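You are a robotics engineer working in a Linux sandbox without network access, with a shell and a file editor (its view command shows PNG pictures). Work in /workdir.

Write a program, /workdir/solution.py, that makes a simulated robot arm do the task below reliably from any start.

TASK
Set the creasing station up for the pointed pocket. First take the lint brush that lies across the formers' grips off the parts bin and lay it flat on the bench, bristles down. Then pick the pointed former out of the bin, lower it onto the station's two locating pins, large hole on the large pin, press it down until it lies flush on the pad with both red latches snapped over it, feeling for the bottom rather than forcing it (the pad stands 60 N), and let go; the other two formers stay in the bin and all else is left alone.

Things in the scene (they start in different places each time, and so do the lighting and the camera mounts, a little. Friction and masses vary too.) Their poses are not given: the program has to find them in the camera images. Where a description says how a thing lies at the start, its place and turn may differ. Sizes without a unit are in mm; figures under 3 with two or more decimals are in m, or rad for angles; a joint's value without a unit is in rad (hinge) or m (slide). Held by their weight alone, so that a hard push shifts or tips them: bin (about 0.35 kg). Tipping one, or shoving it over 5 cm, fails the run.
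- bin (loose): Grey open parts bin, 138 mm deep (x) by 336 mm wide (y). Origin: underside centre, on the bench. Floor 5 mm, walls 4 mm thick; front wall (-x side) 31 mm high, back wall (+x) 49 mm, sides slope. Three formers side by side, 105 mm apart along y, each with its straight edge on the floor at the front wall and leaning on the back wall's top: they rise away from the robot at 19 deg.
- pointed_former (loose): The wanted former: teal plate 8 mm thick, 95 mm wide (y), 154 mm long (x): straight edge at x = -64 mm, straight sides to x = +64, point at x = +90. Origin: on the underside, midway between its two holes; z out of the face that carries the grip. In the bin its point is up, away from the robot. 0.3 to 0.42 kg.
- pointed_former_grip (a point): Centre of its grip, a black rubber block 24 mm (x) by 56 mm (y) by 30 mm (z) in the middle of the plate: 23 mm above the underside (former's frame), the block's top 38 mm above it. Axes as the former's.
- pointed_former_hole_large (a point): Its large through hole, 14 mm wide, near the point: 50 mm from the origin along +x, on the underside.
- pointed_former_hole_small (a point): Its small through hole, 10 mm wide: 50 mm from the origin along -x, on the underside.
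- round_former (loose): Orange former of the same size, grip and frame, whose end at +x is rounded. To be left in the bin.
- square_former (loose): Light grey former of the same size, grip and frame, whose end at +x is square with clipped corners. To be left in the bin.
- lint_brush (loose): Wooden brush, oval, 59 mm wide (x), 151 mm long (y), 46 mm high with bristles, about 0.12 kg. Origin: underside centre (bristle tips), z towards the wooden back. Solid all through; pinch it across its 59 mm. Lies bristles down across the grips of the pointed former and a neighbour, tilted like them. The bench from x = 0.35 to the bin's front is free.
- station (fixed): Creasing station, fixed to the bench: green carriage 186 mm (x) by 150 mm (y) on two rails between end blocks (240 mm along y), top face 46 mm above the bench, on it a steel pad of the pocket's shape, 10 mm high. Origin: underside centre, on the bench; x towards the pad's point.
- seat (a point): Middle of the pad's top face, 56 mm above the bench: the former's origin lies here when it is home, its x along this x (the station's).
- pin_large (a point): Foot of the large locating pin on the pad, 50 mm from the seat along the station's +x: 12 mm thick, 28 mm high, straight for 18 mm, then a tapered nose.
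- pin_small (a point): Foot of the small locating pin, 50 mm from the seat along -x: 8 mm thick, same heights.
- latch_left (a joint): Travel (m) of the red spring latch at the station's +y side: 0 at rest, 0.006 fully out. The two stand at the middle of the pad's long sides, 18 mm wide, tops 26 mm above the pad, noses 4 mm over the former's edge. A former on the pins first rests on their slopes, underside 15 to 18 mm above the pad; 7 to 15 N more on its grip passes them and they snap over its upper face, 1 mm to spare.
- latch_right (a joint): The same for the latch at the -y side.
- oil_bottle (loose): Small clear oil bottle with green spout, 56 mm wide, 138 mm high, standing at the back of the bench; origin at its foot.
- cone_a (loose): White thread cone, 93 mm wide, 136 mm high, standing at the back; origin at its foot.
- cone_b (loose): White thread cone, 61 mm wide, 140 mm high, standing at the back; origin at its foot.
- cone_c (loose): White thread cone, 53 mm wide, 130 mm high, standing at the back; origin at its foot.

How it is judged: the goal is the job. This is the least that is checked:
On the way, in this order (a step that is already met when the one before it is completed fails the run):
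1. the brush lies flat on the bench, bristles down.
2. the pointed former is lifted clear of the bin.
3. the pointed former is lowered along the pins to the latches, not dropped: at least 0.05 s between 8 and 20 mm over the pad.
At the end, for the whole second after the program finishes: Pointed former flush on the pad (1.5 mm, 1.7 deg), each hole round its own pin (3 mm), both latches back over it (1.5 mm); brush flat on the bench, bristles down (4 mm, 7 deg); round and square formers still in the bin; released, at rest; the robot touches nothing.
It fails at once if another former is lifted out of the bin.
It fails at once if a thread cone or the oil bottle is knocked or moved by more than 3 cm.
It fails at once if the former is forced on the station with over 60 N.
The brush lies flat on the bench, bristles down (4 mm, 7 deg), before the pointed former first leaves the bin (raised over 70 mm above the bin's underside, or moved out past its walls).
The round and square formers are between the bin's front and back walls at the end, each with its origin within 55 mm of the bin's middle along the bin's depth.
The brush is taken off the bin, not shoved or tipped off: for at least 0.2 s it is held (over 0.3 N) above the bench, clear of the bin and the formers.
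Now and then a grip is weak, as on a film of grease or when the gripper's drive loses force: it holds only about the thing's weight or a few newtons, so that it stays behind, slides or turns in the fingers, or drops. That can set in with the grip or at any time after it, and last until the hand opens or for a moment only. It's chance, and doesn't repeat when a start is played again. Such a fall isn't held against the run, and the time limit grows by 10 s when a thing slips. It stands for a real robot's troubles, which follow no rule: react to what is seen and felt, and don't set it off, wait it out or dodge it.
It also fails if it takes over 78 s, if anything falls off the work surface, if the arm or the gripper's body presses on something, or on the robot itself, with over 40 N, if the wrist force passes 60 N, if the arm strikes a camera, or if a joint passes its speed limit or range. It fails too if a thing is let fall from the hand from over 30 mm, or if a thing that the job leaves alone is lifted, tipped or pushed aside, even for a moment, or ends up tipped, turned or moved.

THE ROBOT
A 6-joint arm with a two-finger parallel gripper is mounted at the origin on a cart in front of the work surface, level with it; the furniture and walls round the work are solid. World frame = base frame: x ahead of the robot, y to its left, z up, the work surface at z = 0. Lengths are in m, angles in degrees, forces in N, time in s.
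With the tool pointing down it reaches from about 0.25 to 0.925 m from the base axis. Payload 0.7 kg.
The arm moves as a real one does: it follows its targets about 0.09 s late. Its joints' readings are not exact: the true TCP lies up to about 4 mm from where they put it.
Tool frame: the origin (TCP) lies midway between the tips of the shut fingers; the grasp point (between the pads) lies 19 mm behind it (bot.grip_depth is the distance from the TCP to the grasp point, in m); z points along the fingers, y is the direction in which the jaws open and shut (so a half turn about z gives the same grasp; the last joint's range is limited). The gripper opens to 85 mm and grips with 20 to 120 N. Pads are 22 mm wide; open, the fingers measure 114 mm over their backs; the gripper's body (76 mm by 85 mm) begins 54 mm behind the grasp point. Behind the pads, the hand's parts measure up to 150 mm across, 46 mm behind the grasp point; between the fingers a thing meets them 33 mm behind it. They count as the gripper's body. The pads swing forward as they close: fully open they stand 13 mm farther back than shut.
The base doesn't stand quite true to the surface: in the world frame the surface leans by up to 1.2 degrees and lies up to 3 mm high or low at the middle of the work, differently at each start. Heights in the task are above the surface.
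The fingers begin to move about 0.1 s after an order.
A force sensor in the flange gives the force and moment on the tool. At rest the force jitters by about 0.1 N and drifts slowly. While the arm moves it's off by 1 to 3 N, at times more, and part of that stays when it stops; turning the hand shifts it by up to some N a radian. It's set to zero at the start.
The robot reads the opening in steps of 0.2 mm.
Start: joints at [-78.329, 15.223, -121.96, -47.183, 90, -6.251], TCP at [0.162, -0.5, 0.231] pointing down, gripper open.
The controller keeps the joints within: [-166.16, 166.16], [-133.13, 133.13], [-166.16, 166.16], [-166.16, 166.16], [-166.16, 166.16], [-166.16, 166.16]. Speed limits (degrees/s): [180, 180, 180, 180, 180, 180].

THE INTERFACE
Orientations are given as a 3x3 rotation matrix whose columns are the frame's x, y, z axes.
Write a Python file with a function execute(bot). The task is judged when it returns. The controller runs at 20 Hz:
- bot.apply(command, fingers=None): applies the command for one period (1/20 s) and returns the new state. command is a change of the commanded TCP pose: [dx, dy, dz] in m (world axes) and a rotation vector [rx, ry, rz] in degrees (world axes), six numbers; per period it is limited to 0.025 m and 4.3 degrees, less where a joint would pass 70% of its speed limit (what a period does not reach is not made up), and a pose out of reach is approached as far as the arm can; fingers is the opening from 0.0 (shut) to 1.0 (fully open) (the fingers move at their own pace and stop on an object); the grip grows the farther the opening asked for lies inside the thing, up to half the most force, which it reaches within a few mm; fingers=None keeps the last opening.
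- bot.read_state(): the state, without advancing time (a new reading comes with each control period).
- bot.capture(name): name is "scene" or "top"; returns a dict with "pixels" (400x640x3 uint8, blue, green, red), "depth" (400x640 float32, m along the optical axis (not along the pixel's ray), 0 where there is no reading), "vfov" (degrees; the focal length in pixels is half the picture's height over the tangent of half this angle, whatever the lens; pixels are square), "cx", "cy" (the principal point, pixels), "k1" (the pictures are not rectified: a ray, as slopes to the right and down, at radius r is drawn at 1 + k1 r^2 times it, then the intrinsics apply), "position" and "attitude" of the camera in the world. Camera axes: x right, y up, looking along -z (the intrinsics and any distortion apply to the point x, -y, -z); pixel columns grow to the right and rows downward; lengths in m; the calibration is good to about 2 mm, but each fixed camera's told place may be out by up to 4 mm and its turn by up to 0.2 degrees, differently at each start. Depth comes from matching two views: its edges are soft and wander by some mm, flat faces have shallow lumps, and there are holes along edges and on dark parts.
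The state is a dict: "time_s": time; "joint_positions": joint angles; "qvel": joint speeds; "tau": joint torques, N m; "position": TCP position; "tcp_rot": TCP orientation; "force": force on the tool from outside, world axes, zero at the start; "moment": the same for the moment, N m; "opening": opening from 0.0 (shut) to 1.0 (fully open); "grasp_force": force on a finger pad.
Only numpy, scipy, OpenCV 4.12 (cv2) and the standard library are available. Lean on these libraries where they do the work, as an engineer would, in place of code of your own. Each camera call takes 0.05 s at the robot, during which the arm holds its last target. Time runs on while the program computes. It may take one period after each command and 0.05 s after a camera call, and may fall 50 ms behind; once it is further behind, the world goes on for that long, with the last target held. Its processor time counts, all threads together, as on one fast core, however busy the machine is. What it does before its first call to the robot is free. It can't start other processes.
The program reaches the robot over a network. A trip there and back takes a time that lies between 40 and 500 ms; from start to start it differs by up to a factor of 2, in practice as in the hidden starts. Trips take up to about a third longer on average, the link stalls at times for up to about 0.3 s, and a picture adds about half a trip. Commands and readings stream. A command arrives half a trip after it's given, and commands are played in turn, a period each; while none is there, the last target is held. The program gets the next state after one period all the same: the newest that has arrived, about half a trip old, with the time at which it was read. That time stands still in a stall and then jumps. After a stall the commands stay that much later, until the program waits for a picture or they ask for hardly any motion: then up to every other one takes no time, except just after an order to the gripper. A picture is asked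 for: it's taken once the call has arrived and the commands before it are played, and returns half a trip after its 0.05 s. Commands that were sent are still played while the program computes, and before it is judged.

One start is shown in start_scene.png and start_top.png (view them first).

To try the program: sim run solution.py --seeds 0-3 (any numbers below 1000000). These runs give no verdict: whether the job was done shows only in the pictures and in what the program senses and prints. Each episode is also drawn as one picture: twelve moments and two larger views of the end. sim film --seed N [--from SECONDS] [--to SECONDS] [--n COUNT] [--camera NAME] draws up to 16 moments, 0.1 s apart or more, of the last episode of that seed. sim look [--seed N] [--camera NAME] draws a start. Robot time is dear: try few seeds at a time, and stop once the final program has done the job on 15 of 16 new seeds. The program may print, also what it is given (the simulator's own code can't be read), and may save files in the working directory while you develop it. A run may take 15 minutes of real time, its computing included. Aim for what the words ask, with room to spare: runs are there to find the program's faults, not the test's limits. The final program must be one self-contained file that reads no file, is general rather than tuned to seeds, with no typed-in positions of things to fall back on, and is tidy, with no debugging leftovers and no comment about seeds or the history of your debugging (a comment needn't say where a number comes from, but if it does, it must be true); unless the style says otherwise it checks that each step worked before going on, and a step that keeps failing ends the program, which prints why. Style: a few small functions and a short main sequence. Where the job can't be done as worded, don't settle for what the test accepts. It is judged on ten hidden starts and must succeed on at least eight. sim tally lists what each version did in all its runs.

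View /workdir/start_scene.png

View /workdir/start_top.png

```bash
cd /workdir; ls -la; sim --help; sim run --help; nproc; python3 -c "import matplotlib; print(matplotlib.__version__)"; python3 -V
```

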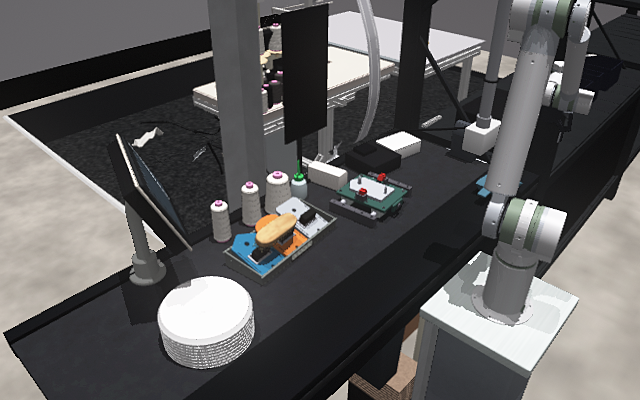

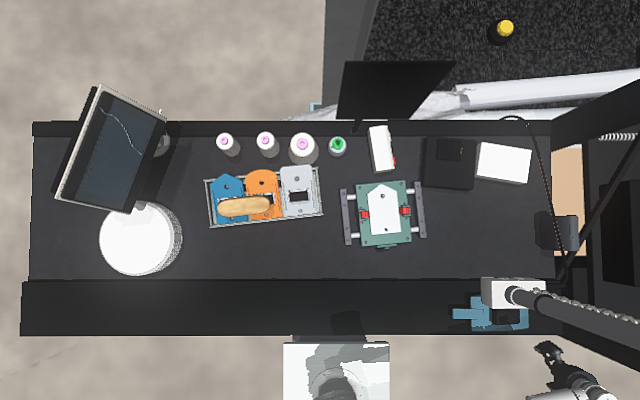

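```text
total 684
drwxr-xr-x  3 agent agent   4096 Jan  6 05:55 .
drwxr-xr-x 23 root  root    4096 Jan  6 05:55 ..
drwxr-xr-x  2 agent agent   4096 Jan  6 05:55 pics
-rw-r--r--  1 agent agent 359417 Jan  1  1970 start_scene.png
-rw-r--r--  1 agent agent 323777 Jan  1  1970 start_top.png
usage: sim [-h] {run,look,film,tally} ...

positional arguments:
  {run,look,film,tally}

options:
  -h, --help            show this help message and exit
usage: sim run [-h] [--seeds SEEDS] [--film] program

positional arguments:
  program

options:
  -h, --help     show this help message and exit
  --seeds SEEDS
  --film
4
Python 3.13.15
Traceback (most recent call last):
  File "<string>", line 1, in <module>
    import matplotlib; print(matplotlib.__version__)
    ^^^^^^^^^^^^^^^^^
ModuleNotFoundError: No module named 'matplotlib'
```

```bash
cd /workdir; mkdir -p data; cat > grab.py <<'E'
import numpy as np, pickle, time, os
def execute(bot):
    s=bot.read_state(); print(s, bot.grip_depth)
    out={'top':[], 'scene':[]}
    for i in range(4):
        for n in out:
            out[n].append(bot.capture(n)); print(n, bot.read_state()['time_s'])
    for n in out:
        print({k:v for k,v in out[n][0].items() if k not in('pixels','depth')})
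    k=len(os.listdir('data'))
    pickle.dump(out,open('data/g_%d.pkl'%int(abs(out['top'][0]['position'][0])*1e6),'wb'))
    print(int(abs(out['top'][0]['position'][0])*1e6))
E
sim run grab.py --seeds 0-5; ls data pics; sim look --help; sim film --help
```

```text
seed 0: ran (2.59 s)
  peaks (forces smoothed over 0.04 s; joint_speed as a share of its limit): {'wrist_N': 0.02, 'joint_speed': 0.0}
  printed:
    {'time_s': 0.0, 'joint_positions': array([ -78.32901618,   15.25233378, -121.98653219,  -47.16218116,
             90.00028083,   -6.25117165]), 'qvel': array([ 0.07726749, -0.04692634, -0.1726747 , -0.10128067, -0.13398768,
           -0.01395301]), 'tau': array([-5.36217501e-02, -1.65381063e+01,  1.14863238e+01, -2.54401715e+00,
           -5.74062445e-03,  8.25990888e-03]), 'position': array([ 0.16148561, -0.49921013,  0.23079227]), 'tcp_rot': array([[ 3.07724383e-01, -9.51475503e-01, -2.65947032e-04],
           [-9.51474611e-01, -3.07724461e-01,  1.31172250e-03],
           [-1.32991023e-03, -1.50607148e-04, -9.99999104e-01]]), 'force': array([0., 0., 0.]), 'moment': array([-4.96448958e-05, -6.98519544e-04,  4.22541737e-04]), 'grasp_force': 0.0, 'opening': 1.0003747072599531} 0.0187
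    top 0.125
    scene 0.2667
    top 0.4583
    scene 0.6083
    top 0.8083
    scene 0.9583
    top 1.1083
    scene 1.2583
    {'vfov': 47.89615412112256, 'cx': 315.88657021199117, 'cy': 199.2178053553488, 'k1': 0.012378057212812052, 'position': array([0.51573635, 0.06151742, 1.38229563]), 'attitude': array([[ 0.00410481,  0.99794255, -0.063983  ],
           [-0.99994759,  0.00349607, -0.0096231 ],
           [-0.00937961,  0.06401915,  0.99790459]])}
    {'vfov': 42.817084936146244, 'cx': 324.734498355876, 'cy': 199.07635397442306, 'k1': -0.08950974642318148, 'position': array([-0.28129779,  0.98014982,  0.90620008]), 'attitude': array([[-0.75372493,  0.34579511, -0.55885998],
           [-0.65653977, -0.43401623,  0.61691607],
           [-0.02922774,  0.83189882,  0.5541571 ]])}
    515736
seed 1: ran (2.28 s)
  peaks (forces smoothed over 0.04 s; joint_speed as a share of its limit): {'wrist_N': 0.01, 'joint_speed': 0.0}
  printed:
    {'time_s': 0.0, 'joint_positions': array([ -78.32956598,   15.25274831, -121.98648587,  -47.1623387 ,
             89.99985978,   -6.25091249]), 'qvel': array([-0.0282754 ,  0.02697798, -0.15997184, -0.05004369,  0.20371639,
            0.14818476]), 'tau': array([  0.29686769, -16.73628013,  11.41112729,  -2.53320487,
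             0.03287569,   0.01921668]), 'position': array([ 0.16147943, -0.49921278,  0.23078927]), 'tcp_rot': array([[ 3.07710948e-01, -9.51479846e-01, -2.73875015e-04],
           [-9.51478950e-01, -3.07711036e-01,  1.31383949e-03],
           [-1.33436616e-03, -1.43696484e-04, -9.99999099e-01]]), 'force': array([0., 0., 0.]), 'moment': array([0.00809624, 0.00539718, 0.00305075]), 'grasp_force': 0.0, 'opening': 1.0003747072599531} 0.0187
    top 0.1
    scene 0.2167
    top 0.35
    scene 0.4667
    top 0.5833
    scene 0.7083
    top 0.825
    scene 0.95
    {'vfov': 47.89615412112256, 'cx': 315.88657021199117, 'cy': 199.2178053553488, 'k1': 0.012378057212812052, 'position': array([0.54031214, 0.06696719, 1.37746016]), 'attitude': array([[-0.01924778,  0.99954966, -0.02302161],
           [-0.99977808, -0.01904477,  0.0090052 ],
           [ 0.00856271,  0.02318983,  0.99969441]])}
    {'vfov': 42.817084936146244, 'cx': 324.734498355876, 'cy': 199.07635397442306, 'k1': -0.08950974642318148, 'position': array([-0.25133393,  1.00896801,  0.91038025]), 'attitude': array([[-0.72998673,  0.38581042, -0.56415396],
           [-0.68340144, -0.40111166,  0.60997698],
           [ 0.00904674,  0.83081873,  0.55646959]])}
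    540312
seed 2: ran (2.52 s)
  peaks (forces smoothed over 0.04 s; joint_speed as a share of its limit): {'wrist_N': 0.02, 'joint_speed': 0.0}
  printed:
    {'time_s': 0.0, 'joint_positions': array([ -78.32860384,   15.2523732 , -121.98680572,  -47.16203041,
             90.0002894 ,   -6.2508204 ]), 'qvel': array([-0.05339048, -0.06772816,  0.10550214,  0.06875794,  0.09673712,
           -0.1336257 ]), 'tau': array([-1.35465568e-01, -1.65457183e+01,  9.30318783e+00, -2.54701014e+00,
           -7.75286724e-03, -1.51383976e-02]), 'position': array([ 0.16148866, -0.4992062 ,  0.23078956]), 'tcp_rot': array([[ 3.07725395e-01, -9.51475175e-01, -2.67447207e-04],
           [-9.51474272e-01, -3.07725474e-01,  1.31967666e-03],
           [-1.33793990e-03, -1.51628886e-04, -9.99999093e-01]]), 'force': array([0., 0., 0.]), 'moment': array([-0.00012429,  0.00117621,  0.00088697]), 'grasp_force': 0.0, 'opening': 1.0003747072599531} 0.0187
    top 0.2167
    scene 0.3667
    top 0.5
    scene 0.6333
    top 0.7833
    scene 0.9167
    top 1.05
    scene 1.1917
    {'vfov': 47.89615412112256, 'cx': 315.88657021199117, 'cy': 199.2178053553488, 'k1': 0.012378057212812052, 'position': array([0.49708965, 0.03942602, 1.40217218]), 'attitude': array([[-0.02906725,  0.99750324, -0.06436126],
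           [-0.99941392, -0.03016688, -0.01617959],
           [-0.01808077,  0.06385324,  0.99779549]])}
    {'vfov': 42.817084936146244, 'cx': 324.734498355876, 'cy': 199.07635397442306, 'k1': -0.08950974642318148, 'position': array([-0.28883113,  0.97566798,  0.91260945]), 'attitude': array([[-0.73436875,  0.37195216, -0.56776239],
           [-0.67868353, -0.41416002,  0.60651475],
           [-0.00955001,  0.83073646,  0.55658398]])}
    497089
seed 3: ran (2.25 s)
  peaks (forces smoothed over 0.04 s; joint_speed as a share of its limit): {'wrist_N': 0.02, 'joint_speed': 0.0}
  printed:
    {'time_s': 0.0, 'joint_positions': array([ -78.32834117,   15.25260164, -121.98662055,  -47.16209192,
             90.00087345,   -6.25096459]), 'qvel': array([-0.07657453,  0.07401975,  0.02723442,  0.11778378, -0.01067643,
           -0.10022198]), 'tau': array([-3.48574681e-01, -2.16322451e+01,  1.14001658e+01, -2.51389354e+00,
           -1.01123795e-02, -3.08461096e-03]), 'position': array([ 0.16149344, -0.49920663,  0.23078895]), 'tcp_rot': array([[ 3.07732152e-01, -9.51472993e-01, -2.57406093e-04],
           [-9.51472089e-01, -3.07732217e-01,  1.32142595e-03],
           [-1.33651326e-03, -1.61730539e-04, -9.99999094e-01]]), 'force': array([0., 0., 0.]), 'moment': array([-0.00637372,  0.0009983 ,  0.00485885]), 'grasp_force': 0.0, 'opening': 1.0003747072599531} 0.0187
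    top 0.0917
    scene 0.2167
    top 0.3333
    scene 0.45
    top 0.5583
    scene 0.6833
    top 0.8
    scene 0.9333
    {'vfov': 47.89615412112256, 'cx': 315.88657021199117, 'cy': 199.2178053553488, 'k1': 0.012378057212812052, 'position': array([0.48978188, 0.05029876, 1.39444202]), 'attitude': array([[-0.01245225,  0.99765402, -0.06731563],
           [-0.99987057, -0.0131092 , -0.00932643],
           [-0.010187  ,  0.06719078,  0.99768814]])}
    {'vfov': 42.817084936146244, 'cx': 324.734498355876, 'cy': 199.07635397442306, 'k1': -0.08950974642318148, 'position': array([-0.29460225,  0.99430783,  0.89323245]), 'attitude': array([[-0.7237159 ,  0.3730143 , -0.58059937],
           [-0.69009612, -0.38920374,  0.61015391],
           [ 0.00162468,  0.84224746,  0.53908865]])}
    489781
seed 4: ran (2.24 s)
  peaks (forces smoothed over 0.04 s; joint_speed as a share of its limit): {'wrist_N': 0.02, 'joint_speed': 0.0}
  printed:
    {'time_s': 0.0, 'joint_positions': array([ -78.32945385,   15.25285051, -121.98656853,  -47.16220841,
             89.99998758,   -6.25096611]), 'qvel': array([-0.02694936,  0.04392454, -0.05580452, -0.05943499, -0.06666539,
            0.02360284]), 'tau': array([ 2.31235415e-01, -1.68363172e+01,  9.18688602e+00, -2.52591290e+00,
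           -1.06141568e-02, -1.16579763e-02]), 'position': array([ 0.16148063, -0.49921118,  0.23078739]), 'tcp_rot': array([[ 3.07713699e-01, -9.51478957e-01, -2.72805931e-04],
           [-9.51478053e-01, -3.07713785e-01,  1.31967692e-03],
           [-1.33959097e-03, -1.46513812e-04, -9.99999092e-01]]), 'force': array([0., 0., 0.]), 'moment': array([ 0.00113065, -0.00211469,  0.0098957 ]), 'grasp_force': 0.0, 'opening': 1.0003747072599531} 0.0187
    top 0.1083
    scene 0.2167
    top 0.3417
    scene 0.4417
    top 0.5667
    scene 0.6917
    top 0.8083
    scene 0.925
    {'vfov': 47.89615412112256, 'cx': 315.88657021199117, 'cy': 199.2178053553488, 'k1': 0.012378057212812052, 'position': array([0.53544888, 0.06880975, 1.37774957]), 'attitude': array([[-0.03151106,  0.99800641, -0.05468321],
           [-0.99944704, -0.03088107,  0.01232789],
           [ 0.01061464,  0.05504144,  0.99842765]])}
    {'vfov': 42.817084936146244, 'cx': 324.734498355876, 'cy': 199.07635397442306, 'k1': -0.08950974642318148, 'position': array([-0.25918277,  1.01416193,  0.92700951]), 'attitude': array([[-0.7358108 ,  0.3889023 , -0.55438026],
           [-0.67696379, -0.40140433,  0.61692348],
           [ 0.01739232,  0.82923432,  0.55863042]])}
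    535448
seed 5: ran (2.53 s)
  peaks (forces smoothed over 0.04 s; joint_speed as a share of its limit): {'wrist_N': 0.02, 'joint_speed': 0.0}
  printed:
    {'time_s': 0.0, 'joint_positions': array([ -78.32877875,   15.2521309 , -121.98676993,  -47.16221672,
             90.00035484,   -6.25109361]), 'qvel': array([ 0.04880036,  0.19315027, -0.08495862, -0.05203842,  0.05952769,
           -0.00443152]), 'tau': array([-1.00450416e-01, -1.65210025e+01,  1.15152058e+01, -2.53214177e+00,
           -2.92937240e-02,  9.64205704e-03]), 'position': array([ 0.1614876 , -0.49920772,  0.23079255]), 'tcp_rot': array([[ 3.07727030e-01, -9.51474648e-01, -2.64685002e-04],
           [-9.51473755e-01, -3.07727106e-01,  1.31197075e-03],
           [-1.32975766e-03, -1.51888029e-04, -9.99999104e-01]]), 'force': array([0., 0., 0.]), 'moment': array([-0.00952353, -0.00334953, -0.00081249]), 'grasp_force': 0.0, 'opening': 1.0003747072599531} 0.0187
    top 0.1083
    scene 0.4583
    top 0.5833
    scene 0.7083
    top 0.8333
    scene 0.95
    top 1.0833
    scene 1.2083
    {'vfov': 47.89615412112256, 'cx': 315.88657021199117, 'cy': 199.2178053553488, 'k1': 0.012378057212812052, 'position': array([0.49360266, 0.04039084, 1.40254303]), 'attitude': array([[-0.01852776,  0.99725529, -0.07168408],
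           [-0.99972049, -0.01953118, -0.01332227],
           [-0.01468578,  0.07141721,  0.99733841]])}
    {'vfov': 42.817084936146244, 'cx': 324.734498355876, 'cy': 199.07635397442306, 'k1': -0.08950974642318148, 'position': array([-0.27532872,  1.00105981,  0.91078845]), 'attitude': array([[-0.73264752,  0.35348339, -0.58161595],
           [-0.68024441, -0.40824637,  0.60877125],
           [-0.02225208,  0.84165575,  0.53955579]])}
    493602
6 run
data:
g_489781.pkl
g_493602.pkl
g_497089.pkl
g_515736.pkl
g_535448.pkl
g_540312.pkl

pics:
usage: sim look [-h] [--seed SEED] [--camera CAMERA]

options:
  -h, --help       show this help message and exit
  --seed SEED
  --camera CAMERA
usage: sim film [-h] [--seed SEED] [--from START] [--to STOP] [--n N]
                [--camera CAMERA]

options:
  -h, --help       show this help message and exit
  --seed SEED
  --from START
  --to STOP
  --n N
  --camera CAMERA
```

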